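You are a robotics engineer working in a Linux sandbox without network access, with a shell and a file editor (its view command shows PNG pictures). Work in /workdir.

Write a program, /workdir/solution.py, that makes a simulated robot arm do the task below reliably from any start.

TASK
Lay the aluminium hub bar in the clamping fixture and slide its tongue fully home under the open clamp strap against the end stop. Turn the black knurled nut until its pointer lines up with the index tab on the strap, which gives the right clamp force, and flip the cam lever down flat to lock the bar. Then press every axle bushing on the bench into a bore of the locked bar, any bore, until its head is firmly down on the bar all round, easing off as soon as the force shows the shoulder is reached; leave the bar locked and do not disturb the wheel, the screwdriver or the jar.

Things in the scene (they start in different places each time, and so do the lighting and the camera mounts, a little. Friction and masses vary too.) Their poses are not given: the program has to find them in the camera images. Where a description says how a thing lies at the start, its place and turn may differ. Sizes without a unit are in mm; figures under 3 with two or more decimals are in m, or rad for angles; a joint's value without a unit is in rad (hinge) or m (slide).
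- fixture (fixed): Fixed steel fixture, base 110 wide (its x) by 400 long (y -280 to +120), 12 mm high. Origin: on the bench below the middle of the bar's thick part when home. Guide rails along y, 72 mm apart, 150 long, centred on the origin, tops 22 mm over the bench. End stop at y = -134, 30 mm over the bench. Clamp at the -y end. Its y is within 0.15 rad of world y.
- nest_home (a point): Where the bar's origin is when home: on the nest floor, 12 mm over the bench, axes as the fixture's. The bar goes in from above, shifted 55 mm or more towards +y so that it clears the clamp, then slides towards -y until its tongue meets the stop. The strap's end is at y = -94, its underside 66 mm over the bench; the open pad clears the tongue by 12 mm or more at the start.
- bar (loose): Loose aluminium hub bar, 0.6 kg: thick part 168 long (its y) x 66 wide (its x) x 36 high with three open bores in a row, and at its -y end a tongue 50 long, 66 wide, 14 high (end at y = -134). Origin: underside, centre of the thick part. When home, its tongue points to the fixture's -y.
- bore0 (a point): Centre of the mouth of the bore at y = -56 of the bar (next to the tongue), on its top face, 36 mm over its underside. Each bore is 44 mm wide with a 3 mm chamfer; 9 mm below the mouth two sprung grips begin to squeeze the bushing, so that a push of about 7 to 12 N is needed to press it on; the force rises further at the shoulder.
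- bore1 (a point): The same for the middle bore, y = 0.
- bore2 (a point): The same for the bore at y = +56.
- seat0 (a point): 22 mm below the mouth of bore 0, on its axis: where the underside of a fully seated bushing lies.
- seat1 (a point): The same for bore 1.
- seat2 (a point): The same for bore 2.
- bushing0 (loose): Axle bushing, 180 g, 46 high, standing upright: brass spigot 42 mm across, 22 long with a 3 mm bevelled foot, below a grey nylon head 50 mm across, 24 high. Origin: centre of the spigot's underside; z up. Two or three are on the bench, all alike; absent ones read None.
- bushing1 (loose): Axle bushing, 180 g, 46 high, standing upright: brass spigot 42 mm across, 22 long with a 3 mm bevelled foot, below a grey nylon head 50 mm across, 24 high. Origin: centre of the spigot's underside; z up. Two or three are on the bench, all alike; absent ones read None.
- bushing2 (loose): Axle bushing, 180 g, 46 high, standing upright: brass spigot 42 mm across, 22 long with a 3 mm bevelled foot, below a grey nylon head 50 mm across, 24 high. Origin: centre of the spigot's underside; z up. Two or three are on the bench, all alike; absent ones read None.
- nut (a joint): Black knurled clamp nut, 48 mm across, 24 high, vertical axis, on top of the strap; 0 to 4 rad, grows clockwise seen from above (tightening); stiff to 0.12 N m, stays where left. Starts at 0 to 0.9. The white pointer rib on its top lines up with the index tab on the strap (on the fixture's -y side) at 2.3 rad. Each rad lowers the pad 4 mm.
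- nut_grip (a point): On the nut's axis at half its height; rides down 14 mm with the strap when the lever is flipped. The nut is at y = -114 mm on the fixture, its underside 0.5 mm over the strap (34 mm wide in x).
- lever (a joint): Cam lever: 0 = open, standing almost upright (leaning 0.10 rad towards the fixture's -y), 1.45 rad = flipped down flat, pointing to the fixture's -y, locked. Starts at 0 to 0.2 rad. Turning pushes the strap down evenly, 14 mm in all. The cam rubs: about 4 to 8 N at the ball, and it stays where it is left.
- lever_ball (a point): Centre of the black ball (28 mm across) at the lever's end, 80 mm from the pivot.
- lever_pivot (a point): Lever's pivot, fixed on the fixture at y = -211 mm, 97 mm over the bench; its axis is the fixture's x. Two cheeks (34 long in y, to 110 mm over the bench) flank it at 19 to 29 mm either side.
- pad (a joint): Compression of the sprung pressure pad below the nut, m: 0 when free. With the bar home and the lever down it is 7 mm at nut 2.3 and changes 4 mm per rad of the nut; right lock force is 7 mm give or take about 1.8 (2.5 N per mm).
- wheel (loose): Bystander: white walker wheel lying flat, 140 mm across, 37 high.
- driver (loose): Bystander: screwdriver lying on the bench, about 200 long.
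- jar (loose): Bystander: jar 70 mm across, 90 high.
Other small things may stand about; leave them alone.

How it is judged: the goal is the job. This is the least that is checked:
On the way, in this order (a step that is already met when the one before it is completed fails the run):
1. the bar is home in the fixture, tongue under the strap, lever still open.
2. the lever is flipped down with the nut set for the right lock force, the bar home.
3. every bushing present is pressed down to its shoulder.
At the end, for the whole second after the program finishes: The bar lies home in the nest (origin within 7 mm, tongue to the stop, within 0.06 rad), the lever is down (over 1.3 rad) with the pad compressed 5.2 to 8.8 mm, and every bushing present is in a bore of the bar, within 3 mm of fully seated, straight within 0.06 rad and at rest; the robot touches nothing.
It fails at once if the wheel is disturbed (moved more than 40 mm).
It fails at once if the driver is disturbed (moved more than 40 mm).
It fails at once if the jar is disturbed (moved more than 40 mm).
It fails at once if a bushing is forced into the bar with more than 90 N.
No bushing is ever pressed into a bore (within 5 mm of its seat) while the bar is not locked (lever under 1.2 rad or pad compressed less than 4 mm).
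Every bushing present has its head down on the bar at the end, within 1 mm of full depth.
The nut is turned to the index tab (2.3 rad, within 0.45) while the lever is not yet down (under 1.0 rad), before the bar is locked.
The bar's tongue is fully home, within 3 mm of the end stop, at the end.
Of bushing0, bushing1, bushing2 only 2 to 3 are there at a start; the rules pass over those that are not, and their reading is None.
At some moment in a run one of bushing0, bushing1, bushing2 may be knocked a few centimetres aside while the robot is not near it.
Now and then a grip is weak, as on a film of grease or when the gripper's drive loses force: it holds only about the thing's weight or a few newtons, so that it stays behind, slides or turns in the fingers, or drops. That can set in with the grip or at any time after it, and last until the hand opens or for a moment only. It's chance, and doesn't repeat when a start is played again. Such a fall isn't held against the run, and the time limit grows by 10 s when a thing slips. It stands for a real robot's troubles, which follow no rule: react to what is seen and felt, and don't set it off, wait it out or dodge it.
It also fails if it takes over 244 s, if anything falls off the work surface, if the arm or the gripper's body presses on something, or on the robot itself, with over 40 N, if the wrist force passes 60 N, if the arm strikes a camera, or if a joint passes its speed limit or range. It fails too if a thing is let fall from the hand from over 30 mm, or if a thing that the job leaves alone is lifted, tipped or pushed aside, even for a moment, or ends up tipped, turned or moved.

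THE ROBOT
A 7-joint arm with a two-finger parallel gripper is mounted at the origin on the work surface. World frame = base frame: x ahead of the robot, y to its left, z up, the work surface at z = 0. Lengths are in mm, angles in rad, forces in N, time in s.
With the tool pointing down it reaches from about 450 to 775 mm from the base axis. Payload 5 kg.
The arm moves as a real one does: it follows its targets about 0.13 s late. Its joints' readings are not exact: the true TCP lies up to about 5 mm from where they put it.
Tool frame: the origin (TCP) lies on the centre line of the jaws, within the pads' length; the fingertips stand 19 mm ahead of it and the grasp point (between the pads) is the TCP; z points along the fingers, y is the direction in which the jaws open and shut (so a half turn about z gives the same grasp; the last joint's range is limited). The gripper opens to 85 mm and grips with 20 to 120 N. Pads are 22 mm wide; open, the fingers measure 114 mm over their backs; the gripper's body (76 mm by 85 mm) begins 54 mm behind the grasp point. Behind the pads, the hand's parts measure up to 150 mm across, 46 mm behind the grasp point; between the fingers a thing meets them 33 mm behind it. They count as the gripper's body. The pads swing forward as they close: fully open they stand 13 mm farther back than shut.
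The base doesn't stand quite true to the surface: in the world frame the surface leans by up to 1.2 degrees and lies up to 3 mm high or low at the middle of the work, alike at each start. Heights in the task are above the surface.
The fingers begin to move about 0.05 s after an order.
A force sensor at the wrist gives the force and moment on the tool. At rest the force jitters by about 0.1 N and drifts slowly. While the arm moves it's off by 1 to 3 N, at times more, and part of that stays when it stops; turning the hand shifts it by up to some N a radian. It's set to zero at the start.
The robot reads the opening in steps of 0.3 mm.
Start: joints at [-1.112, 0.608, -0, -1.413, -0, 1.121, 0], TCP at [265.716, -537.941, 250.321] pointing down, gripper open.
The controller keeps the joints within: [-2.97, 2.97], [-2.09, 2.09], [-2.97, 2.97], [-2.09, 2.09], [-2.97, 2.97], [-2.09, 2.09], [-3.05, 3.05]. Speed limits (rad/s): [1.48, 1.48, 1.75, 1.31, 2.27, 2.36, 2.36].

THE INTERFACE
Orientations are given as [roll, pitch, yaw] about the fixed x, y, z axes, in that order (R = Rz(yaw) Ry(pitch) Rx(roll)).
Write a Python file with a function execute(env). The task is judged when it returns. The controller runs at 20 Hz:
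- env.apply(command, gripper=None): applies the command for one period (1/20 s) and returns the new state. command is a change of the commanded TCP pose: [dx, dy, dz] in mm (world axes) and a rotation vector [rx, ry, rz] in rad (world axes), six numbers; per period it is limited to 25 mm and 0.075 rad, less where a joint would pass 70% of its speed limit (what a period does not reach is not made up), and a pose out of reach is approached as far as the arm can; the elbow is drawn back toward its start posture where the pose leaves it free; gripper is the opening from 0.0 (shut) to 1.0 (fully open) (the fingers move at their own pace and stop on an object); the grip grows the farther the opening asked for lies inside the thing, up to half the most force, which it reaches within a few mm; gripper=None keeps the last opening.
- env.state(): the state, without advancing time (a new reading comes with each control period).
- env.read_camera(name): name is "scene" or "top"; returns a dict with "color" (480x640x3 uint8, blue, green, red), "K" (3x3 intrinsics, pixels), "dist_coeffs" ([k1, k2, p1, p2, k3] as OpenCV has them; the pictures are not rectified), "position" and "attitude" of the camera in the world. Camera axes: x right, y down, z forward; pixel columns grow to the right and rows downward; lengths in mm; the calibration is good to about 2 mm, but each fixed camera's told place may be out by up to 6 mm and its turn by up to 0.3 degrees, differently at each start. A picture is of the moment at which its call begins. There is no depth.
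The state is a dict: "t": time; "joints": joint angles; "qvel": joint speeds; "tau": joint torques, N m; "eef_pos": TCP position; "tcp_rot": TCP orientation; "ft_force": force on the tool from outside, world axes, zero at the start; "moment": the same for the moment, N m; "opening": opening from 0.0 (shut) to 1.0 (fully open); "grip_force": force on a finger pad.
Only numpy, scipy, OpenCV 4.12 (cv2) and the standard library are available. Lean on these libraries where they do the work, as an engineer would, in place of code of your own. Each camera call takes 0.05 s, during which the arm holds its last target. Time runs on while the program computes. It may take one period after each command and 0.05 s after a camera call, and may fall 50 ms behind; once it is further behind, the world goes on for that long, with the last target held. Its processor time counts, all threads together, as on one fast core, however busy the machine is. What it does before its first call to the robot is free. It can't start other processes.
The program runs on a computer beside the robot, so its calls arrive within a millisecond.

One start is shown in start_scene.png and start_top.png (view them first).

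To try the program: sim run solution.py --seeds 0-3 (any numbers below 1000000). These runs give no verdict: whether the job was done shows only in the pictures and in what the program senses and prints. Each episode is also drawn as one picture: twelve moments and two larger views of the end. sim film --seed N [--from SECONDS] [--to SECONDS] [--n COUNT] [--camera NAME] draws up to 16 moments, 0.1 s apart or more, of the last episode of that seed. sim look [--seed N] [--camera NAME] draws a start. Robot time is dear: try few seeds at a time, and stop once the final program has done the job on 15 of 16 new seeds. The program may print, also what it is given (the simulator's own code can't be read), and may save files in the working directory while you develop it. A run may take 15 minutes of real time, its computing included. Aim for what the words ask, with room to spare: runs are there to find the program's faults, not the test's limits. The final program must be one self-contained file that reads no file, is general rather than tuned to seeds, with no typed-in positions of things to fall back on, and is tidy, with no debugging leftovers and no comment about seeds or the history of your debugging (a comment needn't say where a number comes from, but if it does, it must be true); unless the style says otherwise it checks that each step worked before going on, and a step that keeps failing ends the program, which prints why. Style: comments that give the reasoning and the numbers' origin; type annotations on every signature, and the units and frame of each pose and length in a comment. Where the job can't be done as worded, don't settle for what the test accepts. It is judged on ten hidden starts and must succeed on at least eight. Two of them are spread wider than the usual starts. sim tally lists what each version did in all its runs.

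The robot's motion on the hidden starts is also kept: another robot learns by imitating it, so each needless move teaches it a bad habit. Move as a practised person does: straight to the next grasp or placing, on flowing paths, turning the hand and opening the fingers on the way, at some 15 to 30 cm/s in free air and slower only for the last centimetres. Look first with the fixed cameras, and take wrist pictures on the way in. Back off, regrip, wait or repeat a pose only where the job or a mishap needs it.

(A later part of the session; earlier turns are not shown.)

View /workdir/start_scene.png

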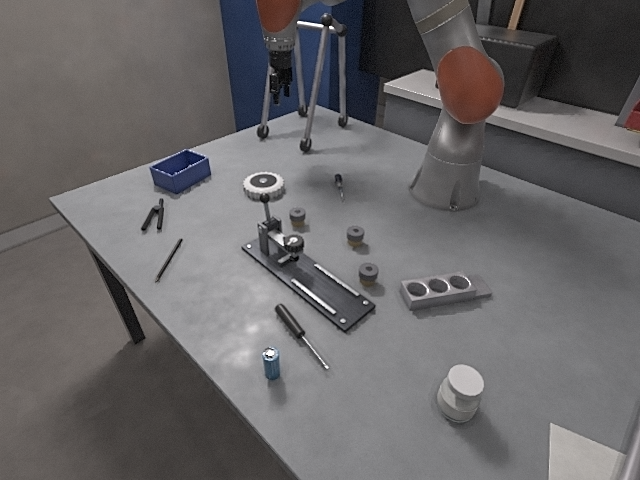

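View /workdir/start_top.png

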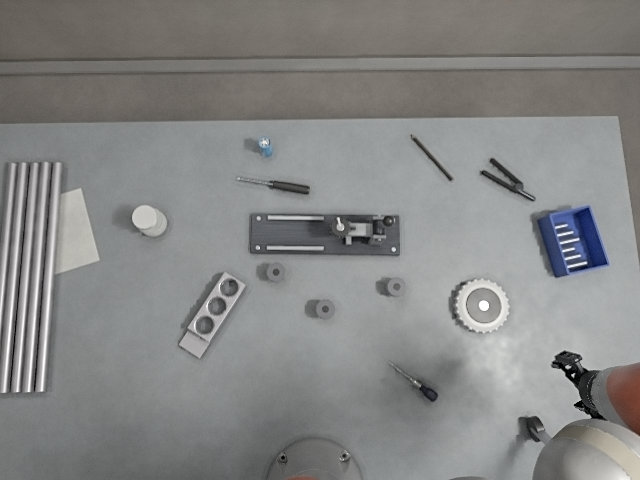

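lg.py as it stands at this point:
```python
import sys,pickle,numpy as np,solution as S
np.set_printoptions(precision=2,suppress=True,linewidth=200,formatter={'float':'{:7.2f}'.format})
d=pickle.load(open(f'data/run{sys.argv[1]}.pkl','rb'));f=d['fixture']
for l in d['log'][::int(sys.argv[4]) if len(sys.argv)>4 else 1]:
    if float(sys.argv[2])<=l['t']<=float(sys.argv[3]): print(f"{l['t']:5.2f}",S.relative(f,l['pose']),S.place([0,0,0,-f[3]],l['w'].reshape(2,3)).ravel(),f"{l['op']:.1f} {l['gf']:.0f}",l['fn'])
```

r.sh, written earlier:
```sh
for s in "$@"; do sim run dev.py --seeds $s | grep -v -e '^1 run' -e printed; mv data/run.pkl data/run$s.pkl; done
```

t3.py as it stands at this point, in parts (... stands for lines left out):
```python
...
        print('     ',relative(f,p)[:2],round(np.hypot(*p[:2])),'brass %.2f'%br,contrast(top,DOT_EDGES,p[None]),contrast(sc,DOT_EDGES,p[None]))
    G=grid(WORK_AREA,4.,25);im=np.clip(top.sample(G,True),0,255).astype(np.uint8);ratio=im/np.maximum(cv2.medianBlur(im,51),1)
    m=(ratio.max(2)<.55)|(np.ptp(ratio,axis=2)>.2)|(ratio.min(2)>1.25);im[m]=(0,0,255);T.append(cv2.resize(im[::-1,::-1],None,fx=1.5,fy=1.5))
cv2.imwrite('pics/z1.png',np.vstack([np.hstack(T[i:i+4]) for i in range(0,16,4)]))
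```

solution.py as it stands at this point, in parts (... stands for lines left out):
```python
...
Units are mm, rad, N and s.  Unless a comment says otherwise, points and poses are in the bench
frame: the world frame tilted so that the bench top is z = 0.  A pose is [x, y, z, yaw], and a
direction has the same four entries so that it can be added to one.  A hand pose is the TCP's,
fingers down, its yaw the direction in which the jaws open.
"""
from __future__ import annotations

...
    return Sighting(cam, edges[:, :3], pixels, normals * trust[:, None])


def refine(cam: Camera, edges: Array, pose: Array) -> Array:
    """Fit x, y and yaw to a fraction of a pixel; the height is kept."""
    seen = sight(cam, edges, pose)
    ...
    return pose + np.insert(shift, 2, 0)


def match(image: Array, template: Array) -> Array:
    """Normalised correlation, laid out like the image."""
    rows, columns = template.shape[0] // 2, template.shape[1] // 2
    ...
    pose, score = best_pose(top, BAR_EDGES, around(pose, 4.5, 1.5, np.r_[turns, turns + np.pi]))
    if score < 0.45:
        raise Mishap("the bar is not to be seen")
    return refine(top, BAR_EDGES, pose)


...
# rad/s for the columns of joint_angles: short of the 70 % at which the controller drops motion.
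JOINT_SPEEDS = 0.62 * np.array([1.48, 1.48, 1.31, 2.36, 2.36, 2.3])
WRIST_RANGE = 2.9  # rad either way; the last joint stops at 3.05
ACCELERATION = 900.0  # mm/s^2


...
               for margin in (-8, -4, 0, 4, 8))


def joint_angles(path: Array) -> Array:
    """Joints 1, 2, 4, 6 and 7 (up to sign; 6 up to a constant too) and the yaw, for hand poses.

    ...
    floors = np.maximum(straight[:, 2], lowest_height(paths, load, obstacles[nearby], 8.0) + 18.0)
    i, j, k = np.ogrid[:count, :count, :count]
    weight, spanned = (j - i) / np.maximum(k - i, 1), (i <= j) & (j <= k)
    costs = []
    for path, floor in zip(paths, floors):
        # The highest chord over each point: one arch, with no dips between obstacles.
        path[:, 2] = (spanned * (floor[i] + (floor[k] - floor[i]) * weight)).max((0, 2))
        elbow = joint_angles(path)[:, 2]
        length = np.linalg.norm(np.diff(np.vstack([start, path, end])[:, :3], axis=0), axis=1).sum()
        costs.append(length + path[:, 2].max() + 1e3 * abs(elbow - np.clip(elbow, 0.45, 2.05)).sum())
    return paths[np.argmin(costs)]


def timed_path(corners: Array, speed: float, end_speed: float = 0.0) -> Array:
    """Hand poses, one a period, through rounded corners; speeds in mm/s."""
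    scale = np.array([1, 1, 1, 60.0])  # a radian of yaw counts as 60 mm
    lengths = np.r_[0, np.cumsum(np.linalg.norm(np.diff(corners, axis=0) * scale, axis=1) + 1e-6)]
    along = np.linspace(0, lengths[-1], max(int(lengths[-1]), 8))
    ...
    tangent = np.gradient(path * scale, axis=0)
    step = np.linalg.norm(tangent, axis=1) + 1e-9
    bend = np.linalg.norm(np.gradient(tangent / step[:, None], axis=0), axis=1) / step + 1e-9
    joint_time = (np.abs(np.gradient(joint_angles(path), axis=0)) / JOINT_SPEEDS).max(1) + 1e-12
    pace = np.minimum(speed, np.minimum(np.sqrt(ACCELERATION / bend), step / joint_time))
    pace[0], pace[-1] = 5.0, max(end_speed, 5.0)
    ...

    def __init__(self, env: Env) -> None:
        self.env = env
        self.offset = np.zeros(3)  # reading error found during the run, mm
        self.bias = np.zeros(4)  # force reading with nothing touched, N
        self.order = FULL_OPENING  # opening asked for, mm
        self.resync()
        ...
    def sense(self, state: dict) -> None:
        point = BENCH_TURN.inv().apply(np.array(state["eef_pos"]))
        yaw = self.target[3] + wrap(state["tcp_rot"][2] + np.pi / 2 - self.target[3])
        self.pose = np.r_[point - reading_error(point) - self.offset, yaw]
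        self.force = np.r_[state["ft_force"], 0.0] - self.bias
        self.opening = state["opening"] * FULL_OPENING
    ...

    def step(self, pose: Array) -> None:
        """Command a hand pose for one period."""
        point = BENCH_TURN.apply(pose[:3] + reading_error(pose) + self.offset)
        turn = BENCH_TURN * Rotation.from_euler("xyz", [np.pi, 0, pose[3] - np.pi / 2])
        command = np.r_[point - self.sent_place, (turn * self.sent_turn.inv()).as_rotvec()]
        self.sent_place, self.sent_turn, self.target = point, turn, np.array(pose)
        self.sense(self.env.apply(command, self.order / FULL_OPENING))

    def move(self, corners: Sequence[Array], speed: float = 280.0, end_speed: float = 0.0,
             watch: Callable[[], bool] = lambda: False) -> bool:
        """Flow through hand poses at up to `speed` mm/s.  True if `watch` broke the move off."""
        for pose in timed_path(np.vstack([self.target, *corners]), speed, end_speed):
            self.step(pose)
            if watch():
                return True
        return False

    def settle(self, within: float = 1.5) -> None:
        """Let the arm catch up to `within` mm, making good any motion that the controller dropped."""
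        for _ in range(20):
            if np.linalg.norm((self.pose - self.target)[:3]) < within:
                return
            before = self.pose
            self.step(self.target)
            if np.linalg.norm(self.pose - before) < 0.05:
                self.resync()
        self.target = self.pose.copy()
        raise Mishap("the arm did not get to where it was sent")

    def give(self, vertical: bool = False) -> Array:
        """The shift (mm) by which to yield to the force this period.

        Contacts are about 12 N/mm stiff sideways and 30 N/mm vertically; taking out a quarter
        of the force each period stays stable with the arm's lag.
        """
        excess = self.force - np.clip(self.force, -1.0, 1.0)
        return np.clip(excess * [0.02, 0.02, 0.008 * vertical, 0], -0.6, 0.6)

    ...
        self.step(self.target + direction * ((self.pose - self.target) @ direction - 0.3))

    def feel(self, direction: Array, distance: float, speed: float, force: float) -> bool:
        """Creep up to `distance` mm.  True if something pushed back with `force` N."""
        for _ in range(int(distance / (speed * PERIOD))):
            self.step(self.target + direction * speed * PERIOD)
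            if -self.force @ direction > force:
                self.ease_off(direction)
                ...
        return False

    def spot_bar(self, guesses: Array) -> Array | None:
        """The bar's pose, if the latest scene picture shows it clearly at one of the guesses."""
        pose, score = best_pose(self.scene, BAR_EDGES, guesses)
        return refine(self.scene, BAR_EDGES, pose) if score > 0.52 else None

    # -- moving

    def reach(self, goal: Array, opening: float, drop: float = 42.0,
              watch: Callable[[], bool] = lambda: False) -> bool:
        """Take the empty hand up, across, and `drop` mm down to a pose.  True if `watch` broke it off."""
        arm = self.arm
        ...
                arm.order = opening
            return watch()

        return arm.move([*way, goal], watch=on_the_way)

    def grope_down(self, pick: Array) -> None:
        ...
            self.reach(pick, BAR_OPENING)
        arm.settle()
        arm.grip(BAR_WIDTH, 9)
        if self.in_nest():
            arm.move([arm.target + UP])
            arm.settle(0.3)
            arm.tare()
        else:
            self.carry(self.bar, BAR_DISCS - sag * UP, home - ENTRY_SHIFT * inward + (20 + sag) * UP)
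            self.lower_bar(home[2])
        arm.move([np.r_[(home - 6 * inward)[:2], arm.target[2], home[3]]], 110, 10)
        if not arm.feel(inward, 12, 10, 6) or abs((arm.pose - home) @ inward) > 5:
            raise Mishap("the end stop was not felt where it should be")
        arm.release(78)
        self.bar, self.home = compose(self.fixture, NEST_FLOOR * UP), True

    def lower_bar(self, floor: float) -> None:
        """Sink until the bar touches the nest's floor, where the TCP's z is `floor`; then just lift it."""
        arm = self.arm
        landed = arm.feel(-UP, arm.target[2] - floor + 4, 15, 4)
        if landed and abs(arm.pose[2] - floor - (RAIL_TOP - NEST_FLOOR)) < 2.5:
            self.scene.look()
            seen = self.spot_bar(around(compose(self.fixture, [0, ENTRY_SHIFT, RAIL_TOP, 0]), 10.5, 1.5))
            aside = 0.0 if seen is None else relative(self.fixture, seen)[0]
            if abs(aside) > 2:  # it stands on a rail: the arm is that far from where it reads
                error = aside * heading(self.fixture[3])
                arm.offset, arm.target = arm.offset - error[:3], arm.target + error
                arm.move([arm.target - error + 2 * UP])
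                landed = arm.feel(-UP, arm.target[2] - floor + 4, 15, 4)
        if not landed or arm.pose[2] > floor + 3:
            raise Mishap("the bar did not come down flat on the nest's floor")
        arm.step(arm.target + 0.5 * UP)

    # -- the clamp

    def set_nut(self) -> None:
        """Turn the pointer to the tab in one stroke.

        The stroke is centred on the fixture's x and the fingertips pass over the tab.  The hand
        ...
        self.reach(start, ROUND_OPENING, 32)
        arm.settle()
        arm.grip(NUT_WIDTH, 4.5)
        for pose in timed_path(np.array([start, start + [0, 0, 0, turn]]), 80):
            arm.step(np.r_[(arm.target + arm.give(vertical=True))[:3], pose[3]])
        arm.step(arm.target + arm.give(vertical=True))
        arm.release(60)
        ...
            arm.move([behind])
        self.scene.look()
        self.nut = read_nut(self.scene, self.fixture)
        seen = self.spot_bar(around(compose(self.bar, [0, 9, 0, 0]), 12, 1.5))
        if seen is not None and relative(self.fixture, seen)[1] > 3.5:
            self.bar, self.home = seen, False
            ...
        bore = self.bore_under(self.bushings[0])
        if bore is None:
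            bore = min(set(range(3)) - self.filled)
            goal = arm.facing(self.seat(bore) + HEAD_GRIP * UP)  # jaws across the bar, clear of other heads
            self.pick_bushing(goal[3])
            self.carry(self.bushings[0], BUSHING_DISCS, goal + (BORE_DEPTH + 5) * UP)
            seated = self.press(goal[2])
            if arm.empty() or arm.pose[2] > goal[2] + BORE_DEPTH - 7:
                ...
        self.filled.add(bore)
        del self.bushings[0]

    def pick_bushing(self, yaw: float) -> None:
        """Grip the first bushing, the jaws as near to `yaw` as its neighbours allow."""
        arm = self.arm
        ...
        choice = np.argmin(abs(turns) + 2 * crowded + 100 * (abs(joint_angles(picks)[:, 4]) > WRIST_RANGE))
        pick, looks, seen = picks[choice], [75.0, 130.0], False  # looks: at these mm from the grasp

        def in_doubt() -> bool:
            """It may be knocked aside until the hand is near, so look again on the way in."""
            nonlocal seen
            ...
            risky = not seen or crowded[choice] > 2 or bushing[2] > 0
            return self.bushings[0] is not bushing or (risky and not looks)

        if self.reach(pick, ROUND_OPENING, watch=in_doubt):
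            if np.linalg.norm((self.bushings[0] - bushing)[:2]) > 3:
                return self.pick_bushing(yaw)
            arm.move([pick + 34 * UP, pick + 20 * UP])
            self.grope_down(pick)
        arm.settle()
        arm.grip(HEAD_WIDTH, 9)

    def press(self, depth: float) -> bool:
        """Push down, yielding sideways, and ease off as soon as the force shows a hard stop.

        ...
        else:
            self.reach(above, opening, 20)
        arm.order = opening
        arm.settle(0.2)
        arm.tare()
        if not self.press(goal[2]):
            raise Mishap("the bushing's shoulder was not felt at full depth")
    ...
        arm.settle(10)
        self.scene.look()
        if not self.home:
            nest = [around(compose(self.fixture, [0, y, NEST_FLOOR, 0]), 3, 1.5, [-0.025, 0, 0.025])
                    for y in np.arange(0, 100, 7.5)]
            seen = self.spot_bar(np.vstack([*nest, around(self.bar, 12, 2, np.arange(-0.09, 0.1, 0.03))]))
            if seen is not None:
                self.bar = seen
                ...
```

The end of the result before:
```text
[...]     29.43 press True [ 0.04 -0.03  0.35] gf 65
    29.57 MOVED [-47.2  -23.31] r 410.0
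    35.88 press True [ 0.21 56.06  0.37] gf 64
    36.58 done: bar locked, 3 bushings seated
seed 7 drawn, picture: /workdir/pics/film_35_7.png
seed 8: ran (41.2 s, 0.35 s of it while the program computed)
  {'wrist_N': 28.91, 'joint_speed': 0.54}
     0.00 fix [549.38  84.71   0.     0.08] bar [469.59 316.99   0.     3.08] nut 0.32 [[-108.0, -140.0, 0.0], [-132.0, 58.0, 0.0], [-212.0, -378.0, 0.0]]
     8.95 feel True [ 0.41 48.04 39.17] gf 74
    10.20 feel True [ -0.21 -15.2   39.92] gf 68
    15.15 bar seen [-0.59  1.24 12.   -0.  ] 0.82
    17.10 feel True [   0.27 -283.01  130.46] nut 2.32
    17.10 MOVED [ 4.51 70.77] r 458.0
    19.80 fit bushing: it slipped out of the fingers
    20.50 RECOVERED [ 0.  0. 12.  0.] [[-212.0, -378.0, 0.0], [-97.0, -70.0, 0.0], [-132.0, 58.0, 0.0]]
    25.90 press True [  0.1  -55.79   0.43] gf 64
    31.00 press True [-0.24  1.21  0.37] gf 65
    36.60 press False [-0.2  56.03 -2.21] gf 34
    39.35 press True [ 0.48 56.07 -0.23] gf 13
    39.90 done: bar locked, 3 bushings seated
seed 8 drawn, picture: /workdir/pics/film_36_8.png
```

```bash
cd /workdir; python3 lg.py 0 4.3 5.3; python3 lg.py 0 6.9 10.6 3;echo; python3 lg.py 1 4.4 8.1 3; echo; python3 lg.py 5 7.2 10.2 3
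```

```text
 4.33 [-294.49  268.79   35.77    1.16] [  -1.35   -0.08   -1.73    0.02    0.04    0.01] 81.9 0 reach/move
 4.38 [-294.53  268.85   31.70    1.16] [  -1.68   -0.00   -1.83    0.01    0.04    0.00] 81.9 0 lay_bar/settle
 4.43 [-294.56  268.88   29.35    1.16] [  -1.03    0.25   -1.19    0.03    0.04    0.01] 81.9 0 lay_bar/settle
 4.48 [-294.52  268.93   28.22    1.16] [  -0.80    0.15   -0.51    0.03    0.04    0.00] 81.9 0 lay_bar/settle
 4.53 [-294.49  268.98   27.70    1.16] [   0.07   -0.16    0.25    0.03    0.03   -0.01] 81.9 0 lay_bar/grip
 4.58 [-294.46  269.01   27.48    1.16] [   0.18   -0.26    0.49    0.03    0.02    0.00] 76.3 0 lay_bar/grip
 4.63 [-294.43  269.02   27.38    1.16] [  -0.01   -0.17    0.54    0.01    0.03    0.01] 69.8 0 lay_bar/grip
 4.68 [-294.39  269.09   27.40    1.16] [  -3.54   -3.75   14.54   -0.54    0.56    0.14] 65.3 17 lay_bar/grip
 4.73 [-294.26  269.24   27.76    1.16] [  -2.03   -2.11   15.23   -0.49    0.54    0.07] 64.7 63 lay_bar/grip
 4.78 [-294.27  269.22   27.76    1.16] [  -1.58   -1.32   14.59   -0.32    0.38    0.09] 64.7 63 lay_bar/grip
 4.83 [-294.29  269.21   27.81    1.16] [  -0.13   -0.05    8.67   -0.03    0.10    0.09] 64.7 64 carry/move
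 4.88 [-294.40  269.09   28.11    1.16] [   0.28    0.15   -5.07    0.25   -0.07    0.02] 64.4 65 carry/move
 4.93 [-294.58  268.91   29.47    1.16] [   0.36    0.75   -5.55    0.26   -0.07    0.02] 64.7 58 carry/move
 4.98 [-294.62  268.88   32.68    1.16] [   0.89    0.48   -3.80    0.28   -0.08    0.01] 65.0 32 carry/move
 5.03 [-294.58  268.85   37.79    1.16] [   0.33    0.16   -2.95    0.14   -0.00    0.00] 65.0 26 carry/move
 5.08 [-294.17  268.64   44.04    1.16] [  -0.85    0.66   -1.76    0.13    0.07   -0.02] 65.0 18 carry/move
 5.13 [-292.94  268.03   50.17    1.17] [  -1.64    0.56    0.35    0.11    0.04    0.00] 62.7 0 carry/move
 5.18 [-290.79  266.45   55.26    1.18] [  -1.41   -0.69    0.92    0.05    0.12    0.00] 57.3 0 carry/move
 5.23 [-287.53  264.04   58.99    1.20] [   0.82   -0.99    1.42    0.01    0.01    0.00] 57.1 0 recover/release
 5.28 [-284.59  261.80   61.23    1.22] [   1.53   -1.43    1.01   -0.04   -0.04    0.01] 63.0 0 recover/release
 6.93 [-294.74  268.51   27.71    1.15] [  -0.10   -0.03    0.41    0.03    0.04    0.01] 81.9 0 lay_bar/grip
 7.08 [-294.67  268.57   27.38    1.15] [  -3.27   -3.42   13.04   -0.54    0.59    0.13] 65.3 16 lay_bar/grip
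 7.23 [-294.57  268.68   27.78    1.15] [  -0.42   -0.14    8.35   -0.14    0.15    0.07] 64.7 64 carry/move
 7.38 [-295.08  268.17   32.45    1.15] [   0.09   -0.60  -10.83    0.02    0.05   -0.00] 64.4 68 carry/move
 7.53 [-293.43  267.27   49.90    1.16] [  -1.07    1.16   -7.34    0.14    0.18   -0.01] 64.4 68 carry/move
 7.68 [-282.93  259.68   61.11    1.23] [  -2.92    0.75   -7.07    0.18    0.25   -0.02] 64.4 68 carry/move
 7.83 [-261.36  243.45   64.14    1.38] [  -0.41    0.44   -8.03    0.06    0.09    0.01] 64.4 68 carry/move
 7.98 [-236.75  225.04   65.85    1.54] [  -1.57   -1.15   -8.31    0.02    0.08    0.01] 64.4 68 carry/move
 8.13 [-211.72  206.32   67.45    1.71] [  -1.00   -1.42   -8.61   -0.00    0.07    0.02] 64.4 68 carry/move
 8.28 [-186.50  187.48   69.05    1.88] [  -0.14   -0.75   -8.85    0.02    0.08    0.02] 64.4 68 carry/move
 8.43 [-161.05  168.47   70.66    2.06] [  -1.44   -2.24   -8.30   -0.03    0.07    0.02] 64.4 68 carry/move
 8.58 [-135.38  149.32   72.30    2.23] [  -0.64   -1.37   -9.45   -0.04    0.06    0.01] 64.4 68 carry/move
 8.73 [-109.42  130.01   74.01    2.40] [   0.36   -1.35   -3.58   -0.06    0.01   -0.07] 64.4 63 carry/move
 8.88 [ -83.34  110.45   75.53    2.58] [  -0.94   -1.88   -8.89   -0.04    0.07    0.02] 63.9 85 carry/move
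 9.03 [ -56.88   90.74   77.27    2.76] [  -0.34   -3.08   -6.48   -0.07    0.05    0.02] 63.9 85 carry/move
 9.18 [ -30.38   70.96   78.95    2.94] [   0.52   -3.40   -8.06   -0.12   -0.04    0.04] 63.9 85 carry/move
 9.33 [  -9.79   55.31   78.14    3.07] [   2.13   -3.67   -6.90   -0.20   -0.15    0.04] 63.9 85 carry/move
 9.48 [  -1.63   48.94   66.94    3.13] [   0.97   -3.40   -9.12   -0.15   -0.10    0.03] 63.9 85 carry/move
 9.63 [  -0.55   47.97   58.97    3.14] [   0.20   -2.67   -8.80   -0.08    0.02    0.02] 63.9 85 lay_bar/carry
 9.78 [  -0.32   47.91   56.17    3.14] [  -0.24    0.10   -0.04   -0.09    0.03    0.02] 63.9 85 f/feel
 9.93 [  -0.29   47.90   53.87   -3.14] [  -0.58    0.37    0.38   -0.08    0.03    0.02] 63.9 85 f/feel
10.08 [  -0.29   47.91   51.61   -3.14] [  -0.26    0.97    0.08   -0.06    0.03    0.01] 63.9 85 f/feel
10.23 [  -0.29   47.91   49.37   -3.14] [  -0.39    0.50    0.10   -0.08    0.01    0.02] 63.9 85 f/feel
10.38 [  -0.28   47.91   47.13   -3.14] [  -0.43    0.47    0.14   -0.07    0.03    0.02] 63.9 85 f/feel
10.53 [  -0.12   47.95   45.17    3.14] [  -2.31    0.33   18.70    0.07    0.02    0.01] 63.9 87 f/feel

 4.47 [ -84.62  268.02   55.98    1.61] [   0.41    2.39    0.71    0.08    0.01    0.02] 81.9 0 reach/move
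 4.62 [ -85.07  270.06   35.83    1.62] [   0.64    1.04   -1.07    0.04    0.00    0.02] 81.9 0 reach/move
 4.77 [ -85.18  270.18   28.20    1.62] [   0.68    1.46   -0.33    0.02   -0.01    0.03] 81.9 0 lay_bar/settle
 4.92 [ -85.08  270.27   27.37    1.62] [   0.12   -0.35    0.41    0.02   -0.02    0.02] 69.8 0 lay_bar/grip
 5.07 [ -84.89  270.46   27.73    1.62] [  -1.38   -1.20   13.14   -0.14    0.27   -0.00] 64.7 63 lay_bar/grip
 5.22 [ -85.33  270.03   29.28    1.62] [  -0.11   -0.22   -8.86    0.02   -0.02    0.00] 64.4 68 carry/move
 5.37 [ -85.22  269.59   43.37    1.61] [  -0.66    0.43   -6.79    0.13   -0.03    0.03] 64.4 70 carry/move
 5.52 [ -82.31  262.71   58.84    1.56] [  -0.73    1.80   -4.74    0.23    0.03    0.05] 64.4 70 carry/move
 5.67 [ -74.46  242.08   64.80    1.41] [  -0.21   -0.52   -7.02    0.11   -0.00    0.03] 64.4 70 carry/move
 5.82 [ -63.79  214.25   67.81    1.21] [  -0.78   -0.24   -7.55    0.03   -0.05    0.03] 64.4 70 carry/move
 5.97 [ -52.80  185.58   70.18    1.00] [  -1.56   -0.93   -7.42    0.03   -0.04    0.02] 64.4 70 carry/move
 6.12 [ -41.77  156.84   72.46    0.79] [  -0.02   -0.41   -6.76    0.01   -0.03    0.00] 64.4 70 carry/move
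 6.27 [ -30.71  128.10   74.74    0.58] [  -0.62   -1.08   -6.18    0.00   -0.02   -0.00] 64.4 70 carry/move
 6.42 [ -19.73   99.33   76.98    0.37] [  -0.29   -0.59   -6.44    0.01   -0.02   -0.01] 64.4 70 carry/move
 6.57 [  -9.12   71.67   79.04    0.17] [  -0.51   -2.38   -5.94   -0.15   -0.07   -0.01] 64.4 70 carry/move
 6.72 [  -2.30   54.07   75.23    0.05] [  -0.86   -4.13   -4.92   -0.15   -0.08   -0.01] 64.4 70 carry/move
 6.87 [  -0.48   48.59   63.34    0.01] [  -0.04   -1.53   -8.37   -0.06   -0.01   -0.01] 64.4 70 lay_bar/carry
 7.02 [  -0.28   47.99   58.15    0.00] [  -0.37   -1.74   -6.84   -0.01   -0.01    0.01] 64.4 70 lay_bar/carry
 7.17 [  -0.21   47.95   55.63    0.00] [  -0.63    0.47   -0.25   -0.00   -0.00   -0.00] 64.4 70 f/feel
 7.32 [  -0.20   47.94   53.35   -0.00] [  -0.77    0.06    0.36   -0.01   -0.01   -0.00] 64.4 70 f/feel
 7.47 [  -0.20   47.94   51.10    0.00] [  -0.63    0.14    0.27    0.00   -0.02   -0.00] 64.4 70 f/feel
 7.62 [  -0.20   47.95   48.85    0.00] [  -0.67    0.55   -0.30    0.01   -0.01   -0.01] 64.4 70 f/feel
 7.77 [  -0.20   47.94   46.60    0.00] [  -0.14    0.12    0.71   -0.01   -0.00    0.01] 64.4 70 f/feel
 7.92 [  -0.20   47.95   44.36    0.00] [  -0.72    0.00    0.09    0.01   -0.01    0.01] 64.4 70 f/feel
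 8.07 [  -0.05   47.96   42.31   -0.00] [  -1.16   -0.56    8.72    0.35   -0.09    0.02] 64.4 71 feel/ease_off

 7.22 [-186.02  191.38   27.48    1.52] [   0.15   -0.06    0.36   -0.04    0.02    0.03] 76.3 0 lay_bar/grip
 7.37 [-185.83  191.60   27.84    1.52] [  -2.55   -2.37   18.38   -0.44    0.58    0.02] 64.7 61 lay_bar/grip
 7.52 [-185.96  191.43   28.21    1.52] [   0.07    0.46   -7.26    0.02   -0.00   -0.00] 64.7 67 carry/move
 7.67 [-186.29  190.97   37.38    1.52] [  -0.89    0.47   -7.63   -0.00    0.00    0.02] 64.7 67 carry/move
 7.82 [-182.79  188.70   55.71    1.50] [  -1.29    1.27   -5.38    0.07    0.06    0.03] 64.7 67 carry/move
 7.97 [-169.46  178.50   65.65    1.39] [  -0.23    2.21   -5.01    0.11    0.09    0.00] 64.7 67 carry/move
 8.12 [-146.32  160.64   69.14    1.20] [   0.59   -0.49   -6.32   -0.00    0.03    0.03] 64.7 67 carry/move
 8.27 [-121.06  141.17   71.31    0.99] [   0.67    1.46   -6.52   -0.01   -0.00    0.01] 64.7 67 carry/move
 8.42 [ -95.59  121.56   73.36    0.78] [   0.52    0.73   -6.99   -0.01   -0.04   -0.01] 64.7 67 carry/move
 8.57 [ -70.08  101.94   75.40    0.57] [   1.32    2.29   -6.66   -0.01   -0.02   -0.00] 64.7 67 carry/move
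 8.72 [ -44.57   82.31   77.44    0.36] [   2.26    0.40   -5.93   -0.01   -0.03    0.01] 64.7 67 carry/move
 8.87 [ -20.29   63.58   79.27    0.17] [   2.92   -0.31   -4.76   -0.12   -0.17   -0.04] 64.7 67 carry/move
 9.02 [  -5.12   51.95   75.27    0.04] [   1.49    0.18   -4.09   -0.09   -0.15   -0.02] 64.7 67 carry/move
 9.17 [  -0.81   48.29   63.28    0.01] [   0.94    0.54   -6.27   -0.06   -0.08   -0.02] 64.7 67 lay_bar/carry
 9.32 [  -0.29   47.91   58.11    0.00] [   0.78    0.65   -5.53   -0.03   -0.05   -0.03] 64.7 67 lay_bar/carry
 9.47 [  -0.20   47.90   55.60    0.00] [  -0.03    0.28   -0.50   -0.02   -0.03   -0.01] 64.7 67 f/feel
 9.62 [  -0.18   47.90   53.32   -0.00] [   0.10   -0.03    0.29   -0.00   -0.06   -0.03] 64.7 67 f/feel
 9.77 [  -0.18   47.91   51.07   -0.00] [   0.32   -0.15    0.09   -0.02   -0.06   -0.01] 64.7 67 f/feel
 9.92 [  -0.18   47.90   48.83   -0.00] [  -0.12    0.42    0.47   -0.08   -0.03   -0.03] 64.7 67 f/feel
10.07 [  -0.31   47.94   46.65   -0.00] [  -3.44    0.56    4.83   -0.40    0.59   -0.38] 64.7 67 f/feel
```

```bash
cd /workdir; python3 lg.py 5 4.7 5.45; python3 lg.py 5 7.2 7.6;python3 lg.py 5 9.9 10.4; cat > shots.py <<'E'
import pickle,cv2,numpy as np,solution as S,sys
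np.set_printoptions(precision=3,suppress=True)
def cams(sd):
    d=pickle.load(open(f'data/run{sd}.pkl','rb'));o=[]
    for t,n,r in d['shots']:
        class E: read_camera=lambda s,_:r
        c=S.Camera(E(),n);c.place,c.turn=d['cams'][n];c.t=t;o.append(c)
    return d['fixture'],o
def crop(c,P,h=55,k=5,pts=None):
    a,b=c.project(np.array(P)).astype(int);im=cv2.resize(cv2.getRectSubPix(c.colour.astype(np.uint8),(2*h,2*h),(a-.5,b-.5)),None,fx=k,fy=k,interpolation=cv2.INTER_CUBIC)
    if pts is not None:
        for u in (c.project(pts)-[a-h,b-h]+.5)*k: cv2.circle(im,tuple(u.astype(int).tolist()),1,(0,0,255),-1)
    return cv2.putText(im,f'{c.name} {c.t:.1f}',(5,20),0,.7,(0,0,255))
E
python3 - <<'E'
from shots import *
f,C=cams(5);T=[]
for c,p in ((C[1],S.relative(f,np.array([390.97,410.53,0,1.51]))),(C[2],[-203.99,192.26,0,1.52]),(C[3],[-.78,66.3,12,.03])):
    p=S.compose(f,p);q=p
    for i in range(3): q=S.refine(c,S.BAR_EDGES,q);print(S.relative(f,q),S.best_pose(c,S.BAR_EDGES,q[None])[1])
    T.append(crop(c,p[:3],pts=S.place(p,S.BAR_EDGES[:,:3])))
cv2.imwrite('pics/z1.png',np.hstack(T))
E
```

View /workdir/pics/z1.png

```text
 4.72 [-188.04  205.24   28.21    1.58] [   0.14   -0.49   -0.35   -0.01   -0.00    0.00] 81.9 0 lay_bar/settle
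 4.77 [-188.00  205.28   27.70    1.58] [  -0.30   -0.24    0.06   -0.02   -0.01    0.00] 81.9 0 lay_bar/grip
 4.82 [-187.97  205.32   27.48    1.58] [  -0.02   -0.00   -0.03   -0.02   -0.02    0.01] 76.3 0 lay_bar/grip
 4.87 [-187.95  205.34   27.38    1.58] [  -0.18   -0.18    0.15   -0.02   -0.00    0.01] 69.8 0 lay_bar/grip
 4.92 [-187.92  205.42   27.42    1.58] [  -3.74   -3.18   16.65   -0.64    0.92    0.06] 65.3 16 lay_bar/grip
 4.97 [-187.80  205.55   27.77    1.58] [  -2.50   -2.12   16.20   -0.56    0.49   -0.02] 64.7 63 lay_bar/grip
 5.02 [-187.81  205.54   27.77    1.58] [  -1.60   -1.33   14.96   -0.40    0.34   -0.01] 64.7 63 lay_bar/grip
 5.07 [-187.83  205.53   27.82    1.58] [  -0.32    0.05    8.81   -0.10    0.05   -0.01] 64.7 64 carry/move
 5.12 [-187.95  205.36   28.09    1.58] [  -0.18    0.13   -7.41    0.01   -0.02    0.01] 64.4 68 carry/move
 5.17 [-188.16  205.13   29.45    1.58] [   0.02   -0.31   -5.69    0.08    0.01    0.01] 64.4 65 carry/move
 5.22 [-188.20  205.08   32.64    1.58] [  -0.01   -0.41   -5.36    0.06    0.00    0.01] 64.4 58 carry/move
 5.27 [-188.17  205.01   37.76    1.58] [  -0.43    0.37   -5.20    0.07    0.01    0.01] 64.1 56 carry/move
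 5.32 [-187.75  204.82   44.10    1.57] [  -0.73    0.92   -3.75    0.09    0.08    0.04] 63.6 58 carry/move
 5.37 [-186.50  204.20   50.43    1.57] [   0.44   -0.38    5.08   -0.22    0.01    0.02] 60.0 0 carry/move
 5.42 [-184.39  202.51   55.93    1.55] [  -0.93    0.39    0.99   -0.01    0.07    0.02] 57.1 0 carry/move
 7.22 [-186.02  191.38   27.48    1.52] [   0.15   -0.06    0.36   -0.04    0.02    0.03] 76.3 0 lay_bar/grip
 7.27 [-186.01  191.39   27.38    1.52] [   1.32   -4.05    8.72   -1.81   -0.01    0.15] 69.8 4 lay_bar/grip
 7.32 [-185.96  191.46   27.50    1.52] [  -3.13   -3.20   20.34   -0.62    0.68    0.03] 65.6 26 lay_bar/grip
 7.37 [-185.83  191.60   27.84    1.52] [  -2.55   -2.37   18.38   -0.44    0.58    0.02] 64.7 61 lay_bar/grip
 7.42 [-185.85  191.58   27.86    1.52] [  -2.26   -1.50   16.32   -0.23    0.42    0.03] 64.7 61 lay_bar/grip
 7.47 [-185.87  191.55   27.93    1.52] [  -0.60   -0.16    9.74    0.06    0.13    0.05] 64.7 63 carry/move
 7.52 [-185.96  191.43   28.21    1.52] [   0.07    0.46   -7.26    0.02   -0.00   -0.00] 64.7 67 carry/move
 7.57 [-186.22  191.12   29.46    1.52] [   0.03   -0.19   -7.99   -0.05   -0.02    0.02] 64.7 67 carry/move
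 9.92 [  -0.18   47.90   48.83   -0.00] [  -0.12    0.42    0.47   -0.08   -0.03   -0.03] 64.7 67 f/feel
 9.97 [  -0.18   47.92   48.11   -0.00] [  -1.04    0.37    1.99   -0.17    0.13   -0.12] 64.7 67 f/feel
10.02 [  -0.23   47.93   47.39   -0.00] [  -2.06    0.40    3.70   -0.31    0.33   -0.23] 64.7 67 f/feel
10.07 [  -0.31   47.94   46.65   -0.00] [  -3.44    0.56    4.83   -0.40    0.59   -0.38] 64.7 67 f/feel
10.12 [  -0.41   47.92   45.95   -0.00] [  -4.15    0.72    4.03   -0.52    0.79   -0.52] 64.7 67 feel/ease_off
10.17 [  -0.65   47.84   45.77   -0.00] [  -6.09    0.85   -1.77    0.43    1.38   -0.73] 64.7 67 recover/release
10.22 [  -0.45   47.93   46.18   -0.00] [   1.11    0.43    6.18    0.04   -0.08   -0.03] 70.4 0 recover/release
10.27 [  -0.04   47.99   46.65   -0.00] [   0.16    0.24    5.75    0.02   -0.04   -0.02] 77.2 0 recover/release
10.32 [   0.02   48.00   46.86   -0.00] [   0.25    0.07    5.58   -0.00   -0.04   -0.04] 82.2 0 recover/move
10.37 [  -0.01   47.98   47.31   -0.00] [   0.14    0.07    4.99    0.02   -0.04   -0.03] 82.8 0 recover/move
[-205.888  205.166    0.       1.579] 0.7825499044286052
[-205.906  205.175    0.       1.58 ] 0.7829541049751196
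[-205.932  205.169    0.       1.579] 0.7832817496510713
[-204.451  190.438    0.       1.544] 0.7342037438051525
[-204.846  189.22     0.       1.56 ] 0.7685670615667551
[-204.824  189.075    0.       1.562] 0.7704332255051409
[-0.798 66.229 12.     0.029] 0.7253495515273491
[-0.741 66.245 12.     0.029] 0.7244460308461032
[-0.789 66.212 12.     0.03 ] 0.7260207909643324
```

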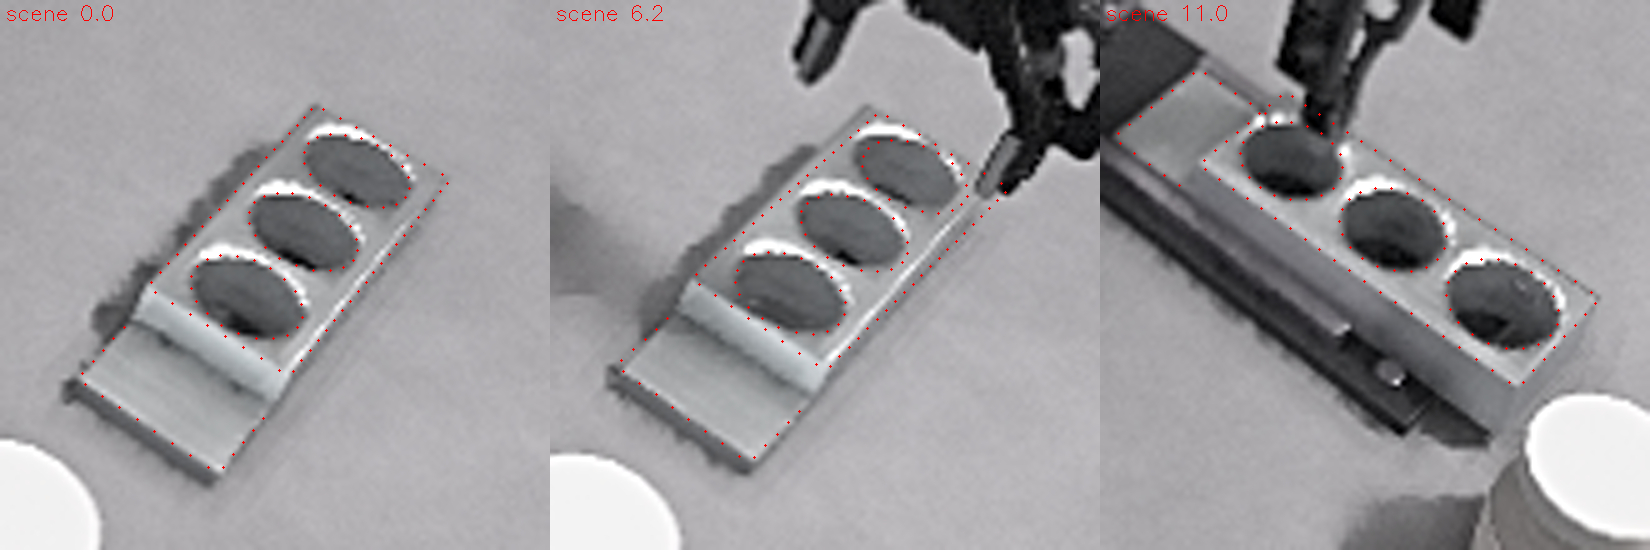

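```bash
cd /workdir; cat > ed.py <<'E'
class Ed:
    def __init__(s): s.s=open('solution.py').read()
    def r(s,a,b):
        assert s.s.count(a)==1,(s.s.count(a),a); s.s=s.s.replace(a,b)
    def b(s,a,b,new):
        assert s.s.count(a)==1,(s.s.count(a),a); i=s.s.index(a); j=s.s.index(b,i); s.s=s.s[:i]+new+s.s[j:]
    def w(s): open('solution.py','w').write(s.s)
E
python3 - <<'E'
from ed import Ed
e=Ed()
e.r('''fingers down, its yaw the direction in which the jaws open.
''','''fingers down, its yaw the direction in which the jaws open.  The hand's lean, a turn about that
direction, is kept apart from the pose, as it is nearly always 0.
''')
e.b('def refine(','def match(','''def refine(cam: Camera, edges: Array, pose: Array, rounds: int = 1) -> Array:
    """Fit x, y and yaw to a fraction of a pixel; the height is kept."""
    for _ in range(rounds):
        seen = sight(cam, edges, pose)
        fit = least_squares(lambda d: np.r_[seen.misfit(pose + np.insert(d, 2, 0)), 0.01 * d], np.zeros(3),
                            loss="soft_l1", f_scale=0.3, x_scale=[1, 1, 0.01], max_nfev=8)
        pose = pose + np.insert(fit.x, 2, 0)
    return pose


''')
e.r("refine(top, BAR_EDGES, pose)","refine(top, BAR_EDGES, pose, 2)")
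e.b('def joint_angles','def route','''def joint_angles(path: Array, lean: ArrayLike = 0.0) -> Array:
    """Roughly joints 1, 2, 4, 6 and 7 (up to sign; 6 up to a constant too) and the yaw, for hand poses.

    The arm is taken as planar: shoulder 360 mm high, links of 420 and 400 mm, and 280 mm from
    wrist to TCP.  These lengths reproduce the start pose given in the task.
    """
    x, y, z, yaw = path.T
    x, y = x + 280 * np.sin(lean) * np.sin(yaw), y - 280 * np.sin(lean) * np.cos(yaw)  # the wrist
    reach, rise = np.hypot(x, y), z + 280 * np.cos(lean) - 360
    elbow = np.arccos(np.clip((reach ** 2 + rise ** 2 - 420 ** 2 - 400 ** 2) / (2 * 420 * 400), -1, 1))
    shoulder = np.arctan2(reach, rise) - np.arctan2(400 * np.sin(elbow), 420 + 400 * np.cos(elbow))
    base = np.arctan2(y, x)
    return np.c_[base, shoulder, elbow, shoulder + elbow, base + np.pi / 2 - yaw, yaw]


''')
e.r('''    costs = []
''','''    fold, costs = max(ELBOW_RANGE[1], *joint_angles(straight[[0, -1]])[:, 2]), []
''')
e.r("np.clip(elbow, 0.45, 2.05)","np.clip(elbow, ELBOW_RANGE[0], fold)")
e.r("ACCELERATION = 900","ELBOW_RANGE = (0.45, 2.06)  # rad: short of stretched, and of the stop at 2.09\nACCELERATION = 900")
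e.r('''    """Hand poses, one a period, through rounded corners; speeds in mm/s."""
    scale = np.array([1, 1, 1, 60.0])  # a radian of yaw counts as 60 mm''','''    """Rows of hand pose and lean, one a period, through such rows as rounded corners; speeds in mm/s."""
    scale = np.array([1, 1, 1, 60.0, 280.0])  # mm that a radian of yaw and of lean count for''')
e.r("    joint_time = (np.abs(np.gradient(joint_angles(path), axis=0)) / JOINT_SPEEDS).max(1) + 1e-12",
"    joint_steps = np.gradient(joint_angles(path[:, :4], path[:, 4]), axis=0)\n    joint_time = (np.abs(joint_steps) / JOINT_SPEEDS).max(1) + 1e-12")
e.r("        self.offset = np.zeros(3)  # reading error found during the run, mm\n","        self.lean = 0.0  # commanded, rad\n")
e.r(" - self.offset, yaw]",", yaw]")
e.r(" + self.offset)",")")
e.r('[np.pi, 0, pose[3] - np.pi / 2]','[np.pi, self.lean, pose[3] - np.pi / 2]')
e.b("    def move(","    def give",'''    def move(self, corners: Sequence[Array], speed: float = 280.0, end_speed: float = 0.0,
             watch: Callable[[], bool] = lambda: False, lean: float | None = None) -> bool:
        """Flow through hand poses at up to `speed` mm/s, taking up `lean` on the way.

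        True if `watch` broke the move off.
        """
        leans = np.interp(np.linspace(0, 1, len(corners) + 1), [0.1, 0.7],
                          [self.lean, self.lean if lean is None else lean])
        for row in timed_path(np.c_[np.vstack([self.target, *corners]), leans], speed, end_speed):
            self.lean = row[4]
            self.step(row[:4])
            if watch():
                return True
        return False

    def settle(self, within: float = 1.5) -> None:
        """Let the arm catch up to `within` mm, making good any motion that the controller dropped."""
        for _ in range(30):
            if np.linalg.norm((self.pose - self.target)[:3]) < within:
                return
            before = self.pose
            self.step(self.target)
            if np.linalg.norm(self.pose - before) < 0.05 and np.linalg.norm(self.pose - self.target) > 1.5:
                self.resync()
        self.target = self.pose.copy()
        raise Mishap("the arm did not get to where it was sent")

''')
e.r('''        """Creep up to `distance` mm.  True if something pushed back with `force` N."""
        for _ in range(int(distance / (speed * PERIOD))):
            self.step(self.target + direction * speed * PERIOD)''','''        """Creep up to `distance` mm, yielding sideways.  True if something pushed back with `force` N."""
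        for _ in range(int(distance / (speed * PERIOD))):
            aside = self.give()
            self.step(self.target + aside + direction * (speed * PERIOD - aside @ direction))''')
e.r('''        pose, score = best_pose(self.scene, BAR_EDGES, guesses)
        return refine(self.scene, BAR_EDGES, pose) if score > 0.52 else None''','''        pose = refine(self.scene, BAR_EDGES, best_pose(self.scene, BAR_EDGES, guesses, 3.0)[0], 3)
        return pose if best_pose(self.scene, BAR_EDGES, pose[None])[1] > 0.55 else None''')
e.r("clearly at one of","clearly near one of")
e.r('''              watch: Callable[[], bool] = lambda: False) -> bool:
        """Take the empty''','''              watch: Callable[[], bool] = lambda: False, lean: float = 0.0) -> bool:
        """Take the empty''')
e.r("watch=on_the_way)","watch=on_the_way, lean=lean)")
e.b("        if self.in_nest():\n            arm.move","    # -- the clamp",'''        if self.in_nest():
            arm.move([arm.target + UP])
        else:
            self.carry(self.bar, BAR_DISCS - sag * UP, home - ENTRY_SHIFT * inward + (20 + sag) * UP)
            self.lower_bar(home[2])
        near_home = arm.target + ((home - arm.target) @ inward - 6) * inward
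        arm.move([np.r_[near_home[:3], home[3]]], 110, 10)
        if not arm.feel(inward, 12, 10, 6) or abs((arm.pose - home) @ inward) > 5:
            raise Mishap("the end stop was not felt where it should be")
        arm.release(78)
        aside = relative(self.fixture, arm.pose)[0]  # the rails leave it some play
        self.bar, self.home = compose(self.fixture, [aside, 0, NEST_FLOOR, 0]), True

    def lower_bar(self, floor: float) -> None:
        """Sink until the bar touches the nest's floor, where the TCP's z is `floor`; then just lift it."""
        arm = self.arm
        for _ in range(2):
            if not arm.feel(-UP, arm.target[2] - floor + 4, 15, 4):
                break
            if arm.pose[2] > floor + 3:  # early: it stands on a rail, or has only sagged in the fingers
                self.scene.look()
                guesses = np.array([compose(self.fixture, [x, ENTRY_SHIFT, z, 0])
                                    for x in range(-10, 11) for z in (NEST_FLOOR, RAIL_TOP - 3, RAIL_TOP)])
                seen = self.spot_bar(guesses)
                if seen is None:
                    break
                if seen[2] > NEST_FLOOR:
                    arm.move([arm.target + 2 * UP - relative(self.fixture, seen)[0] * heading(self.fixture[3])])
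                    continue
            arm.step(arm.target + 0.5 * UP)
            return
        raise Mishap("the bar did not come down on the nest's floor")

''')
e.r('''        for pose in timed_path(np.array([start, start + [0, 0, 0, turn]]), 80):
            arm.step(np.r_[(arm.target + arm.give(vertical=True))[:3], pose[3]])''','''        for yaw in timed_path(np.array([[*start, 0], [*start[:3], start[3] + turn, 0]]), 80)[:, 3]:
            arm.step(np.r_[(arm.target + arm.give(vertical=True))[:3], yaw])''')
e.r("around(compose(self.bar, [0, 9, 0, 0]), 12, 1.5)","around(compose(self.bar, [0, 9, 0, 0]), 12, 3)")
e.r('''            goal = arm.facing(self.seat(bore) + HEAD_GRIP * UP)  # jaws across the bar, clear of other heads
            self.pick_bushing(goal[3])
''','''            seat = arm.facing(self.seat(bore))  # jaws across the bar, clear of the other heads
            goal = seat + self.pick_bushing(seat[3]) * UP
''')
e.b("    def pick_bushing","        def in_doubt",'''    def pick_bushing(self, yaw: float) -> float:
        """Grip the first bushing, and return how far the TCP is over its foot (mm).

        The jaws are as near to `yaw` as its neighbours allow.  If it stands too near the robot
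        or too far for an upright hand, the hand leans, and keeps that lean to the bore.
        """
        arm, bushing = self.arm, self.bushings[0]
        turns, leans = np.reshape(np.meshgrid(np.linspace(-1.6, 1.6, 33), 0.06 * np.arange(-6, 7)), (2, -1))
        picks = np.c_[np.tile((bushing + HEAD_GRIP * UP)[:3], (len(turns), 1)), yaw + turns]
        crowded = np.tile(crowding(picks[leans == 0], ROUND_OPENING, self.obstacles(without=bushing)), 13)
        _, _, elbow, _, wrist, _ = joint_angles(picks, leans).T
        beyond = abs(elbow - np.clip(elbow, *ELBOW_RANGE)) + np.maximum(abs(wrist) - WRIST_RANGE, 0)
        choice = np.argmin(abs(turns) + 5 * abs(leans) + 2 * crowded + 100 * beyond)
        pick = picks[choice] + PAD_HALF_WIDTH * abs(leans[choice]) * UP  # a leaning pad's corner hangs lower
        looks, seen = [75.0, 130.0], False  # mm from the grasp

''')
e.r("watch=in_doubt):","watch=in_doubt, lean=leans[choice]):")
e.r("arm.move([pick + 34 * UP, pick + 20 * UP])","arm.move([pick + 34 * UP, pick + 20 * UP], lean=leans[choice])")
e.r("        arm.grip(HEAD_WIDTH, 9)\n","        arm.grip(HEAD_WIDTH, 9)\n        return pick[2] - bushing[2]\n")
e.r('''        arm.settle(0.2)
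''','''        for _ in range(7):  # time for the fingers to close in
            arm.step(arm.target)
''')
e.r("around(self.bar, 12, 2, np.arange(-0.09, 0.1, 0.03))","around(self.bar, 28, 4, np.arange(-0.2, 0.21, 0.05))")
e.r('''[around(compose(self.fixture, [0, y, NEST_FLOOR, 0]), 3, 1.5, [-0.025, 0, 0.025])
                    for y in np.arange(0, 100, 7.5)]''','''[around(compose(self.fixture, [0, y, NEST_FLOOR, 0]), 2, 2) for y in range(0, 100, 6)]''')
e.w()
E
sh r.sh 9 | tee o.txt; grep -q Traceback o.txt || sh r.sh 10 11 12 13 14 15 16 | grep -v drawn
```

```text
seed 9: ran (35.37 s, 0.37 s of it while the program computed)
  {'wrist_N': 27.27, 'joint_speed': 0.59}
     0.00 fix [573.41  94.59   0.     0.08] bar [402.16 383.12   0.     2.51] nut 0.04 [[-118.0, -25.0, 0.0], [-152.0, -298.0, 0.0], [-116.0, 66.0, 0.0]]
     8.82 feel True [ 0.41 48.04 39.19] gf 72
    10.12 feel True [ -0.12 -15.83  39.98] gf 68
    15.47 bar seen [-0.4   1.33 12.    0.  ] 0.65
    17.42 feel True [   0.3  -282.56  130.43] nut 2.30
    23.22 press True [  0.17 -56.05   0.37] gf 65
    28.27 press True [0.16 0.02 0.36] gf 65
    33.37 press True [ 0.12 56.01  0.36] gf 65
    34.07 done: bar locked, 3 bushings seated
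seed 9 drawn, picture: /workdir/pics/film_37_9.png
seed 10: ran (34.86 s, 0.36 s of it while the program computed)
  {'wrist_N': 28.3, 'joint_speed': 0.58}
     0.00 fix [555.63 100.01   0.    -0.11] bar [451.54 303.38   0.     2.22] nut 0.14 [[-115.0, -127.0, 0.0], [-129.0, -258.0, 0.0], [-134.0, 35.0, 0.0]]
     8.36 feel True [-0.07 47.93 39.35] gf 71
     9.81 feel True [ -0.15 -17.21  40.54] gf 68
    14.96 bar seen [-0.17  0.99 12.    0.  ] 0.71
    16.91 feel True [   0.24 -282.57  130.33] nut 2.32
    16.91 MOVED [41.63 -8.69] r 489.0
    22.51 press True [  0.08 -56.01   0.4 ] gf 65
    27.96 press True [0.05 0.01 0.39] gf 65
    32.86 press True [-0.05 55.99  0.28] gf 65
    33.56 done: bar locked, 3 bushings seated
seed 11: ran (40.93 s, 0.38 s of it while the program computed)
  {'wrist_N': 42.96, 'joint_speed': 0.6}
     0.00 fix [575.75 105.72   0.    -0.14] bar [370.91 284.49   0.     4.51] nut 0.10 [[11.0, -376.0, 0.0], [-195.0, 49.0, 0.0], [-110.0, -256.0, 0.0]]
     8.12 feel True [ 0.35 48.15 40.  ] gf 74
     9.78 feel True [ -0.18 -19.15  40.76] gf 69
    14.97 bar seen [-2.02  1.66 12.   -0.  ] 0.86
    16.93 feel True [   0.22 -282.42  130.32] nut 2.30
    22.93 press True [ -0.13 -55.9    0.37] gf 64
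    29.18 press True [-0.09 -0.01  0.41] gf 65
    33.08 feel False [-195.03   48.78   44.7 ] gf 0
    36.27 press False [ 0.21 56.12  6.5 ] gf 70
    39.08 press True [ 0.16 56.07 -0.21] gf 12
    39.62 done: bar locked, 3 bushings seated
seed 12: ran (30.23 s, 0.33 s of it while the program computed)
  {'wrist_N': 26.21, 'joint_speed': 0.6}
     0.00 fix [590.91  81.46   0.    -0.1 ] bar [534.02 403.64   0.     2.86] nut 0.68 [[-140.0, -90.0, 0.0], [-147.0, -216.0, 0.0]]
     9.28 feel True [ 0.32 48.06 39.14] gf 72
    10.58 feel True [ -0.07 -15.76  39.94] gf 68
    15.03 bar seen [-0.46  1.53 12.    0.  ] 0.70
    16.98 feel True [   0.25 -282.61  130.45] nut 2.36
    16.98 MOVED [69.23  9.03] r 505.0
    22.83 press True [ -0.04 -53.     0.18] gf 65
    28.23 press True [-0.07  0.29  0.41] gf 64
    28.93 done: bar locked, 2 bushings seated
seed 13: ran (36.16 s, 0.31 s of it while the program computed)
  {'wrist_N': 24.09, 'joint_speed': 0.6}
     0.00 fix [656.07  69.48   0.    -0.07] bar [365.98 371.05   0.     2.99] nut 0.02 [[-172.0, -105.0, 0.0], [-151.0, 105.0, 0.0]]
     5.36 lay bar: it slipped out of the fingers
     6.11 bar seen [-309.68  279.59    0.      3.06] 0.57
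     6.11 RECOVERED [-309.68  279.59    0.      3.06] [[-172.0, -105.0, 0.0], [-151.0, 105.0, 0.0]]
     7.76 lay bar: it slipped out of the fingers
     8.51 bar seen [-308.34  280.28    0.      3.06] 0.59
     8.51 RECOVERED [-308.34  280.28    0.      3.06] [[-172.0, -105.0, 0.0], [-151.0, 105.0, 0.0]]
    13.96 feel True [ 0.03 47.95 39.5 ] gf 70
    15.61 feel True [ -0.22 -18.97  40.47] gf 68
    20.91 bar seen [ 0.19  0.98 12.   -0.01] 0.74
    22.86 feel True [   0.27 -282.37  130.44] nut 2.30
    28.51 press True [ -0.03 -56.01   0.44] gf 64
    34.16 press True [0.08 0.04 0.39] gf 64
    34.86 done: bar locked, 2 bushings seated
seed 14: ran (35.49 s, 0.34 s of it while the program computed)
  {'wrist_N': 33.03, 'joint_speed': 0.6}
     0.00 fix [572.01  41.78   0.     0.11] bar [512.51 284.04   0.     2.56] nut 0.26 [[-147.0, 127.0, 0.0], [-117.0, -188.0, 0.0], [-143.0, -66.0, 0.0]]
     8.44 feel True [-0.05 47.97 39.45] gf 72
    10.14 feel True [ -0.28 -19.54  40.4 ] gf 68
    15.14 bar seen [ 0.8  1.3 12.   0. ] 0.76
    17.14 feel True [   0.22 -282.15  129.92] nut 2.24
    22.54 press True [ -0.14 -56.08   0.38] gf 64
    27.94 press True [-0.01  0.02  0.39] gf 65
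    33.49 press True [ 0.15 56.01  0.39] gf 65
    34.19 done: bar locked, 3 bushings seated
seed 15: ran (31.34 s, 0.34 s of it while the program computed)
  {'wrist_N': 24.53, 'joint_speed': 0.61}
     0.00 fix [655.11 -22.32   0.    -0.14] bar [369.82 375.9    0.     0.69] nut 0.14 [[-137.0, 183.0, 0.0], [-181.0, -215.0, 0.0]]
     8.74 feel True [ 0.07 47.99 39.66] gf 71
    10.29 feel True [ -0.17 -18.08  40.43] gf 68
    15.44 bar seen [-0.4   1.12 12.   -0.01] 0.75
    17.44 feel True [   0.26 -282.41  130.21] nut 2.34
    23.34 press True [  0.02 -56.05   0.38] gf 64
    29.34 press True [0.15 0.03 0.38] gf 64
    30.04 done: bar locked, 2 bushings seated
seed 16: ran (40.52 s, 0.37 s of it while the program computed)
  {'wrist_N': 24.73, 'joint_speed': 0.61}
     0.00 fix [643.71  17.66   0.    -0.05] bar [506.32 369.32   0.     3.75] nut 0.84 [[-176.0, -130.0, 0.0], [-126.0, 125.0, 0.0], [-141.0, -254.0, 0.0]]
     5.42 lay bar: it slipped out of the fingers
     6.17 bar seen [-154.29  344.11    0.     -2.49] 0.65
     6.17 RECOVERED [-154.29  344.11    0.     -2.49] [[-176.0, -130.0, 0.0], [-126.0, 125.0, 0.0], [-141.0, -254.0, 0.0]]
    11.47 feel True [ 0.05 48.   40.31] gf 72
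    12.97 feel True [ -0.3  -17.68  40.97] gf 68
    17.22 bar seen [-0.73  1.03 12.   -0.  ] 0.80
    19.17 feel True [   0.26 -282.39  130.46] nut 2.28
    21.62 fit bushing: it slipped out of the fingers
    22.27 RECOVERED [-0.02  0.   12.    0.  ] [[-141.0, -254.0, 0.0], [-176.0, -130.0, 0.0], [-126.0, 125.0, 0.0]]
    27.22 press True [ -0.27 -56.04   0.39] gf 65
    33.02 press True [-0.14 -0.02  0.43] gf 64
    38.52 press True [-0.01 56.04  0.37] gf 65
    39.22 done: bar locked, 3 bushings seated
```

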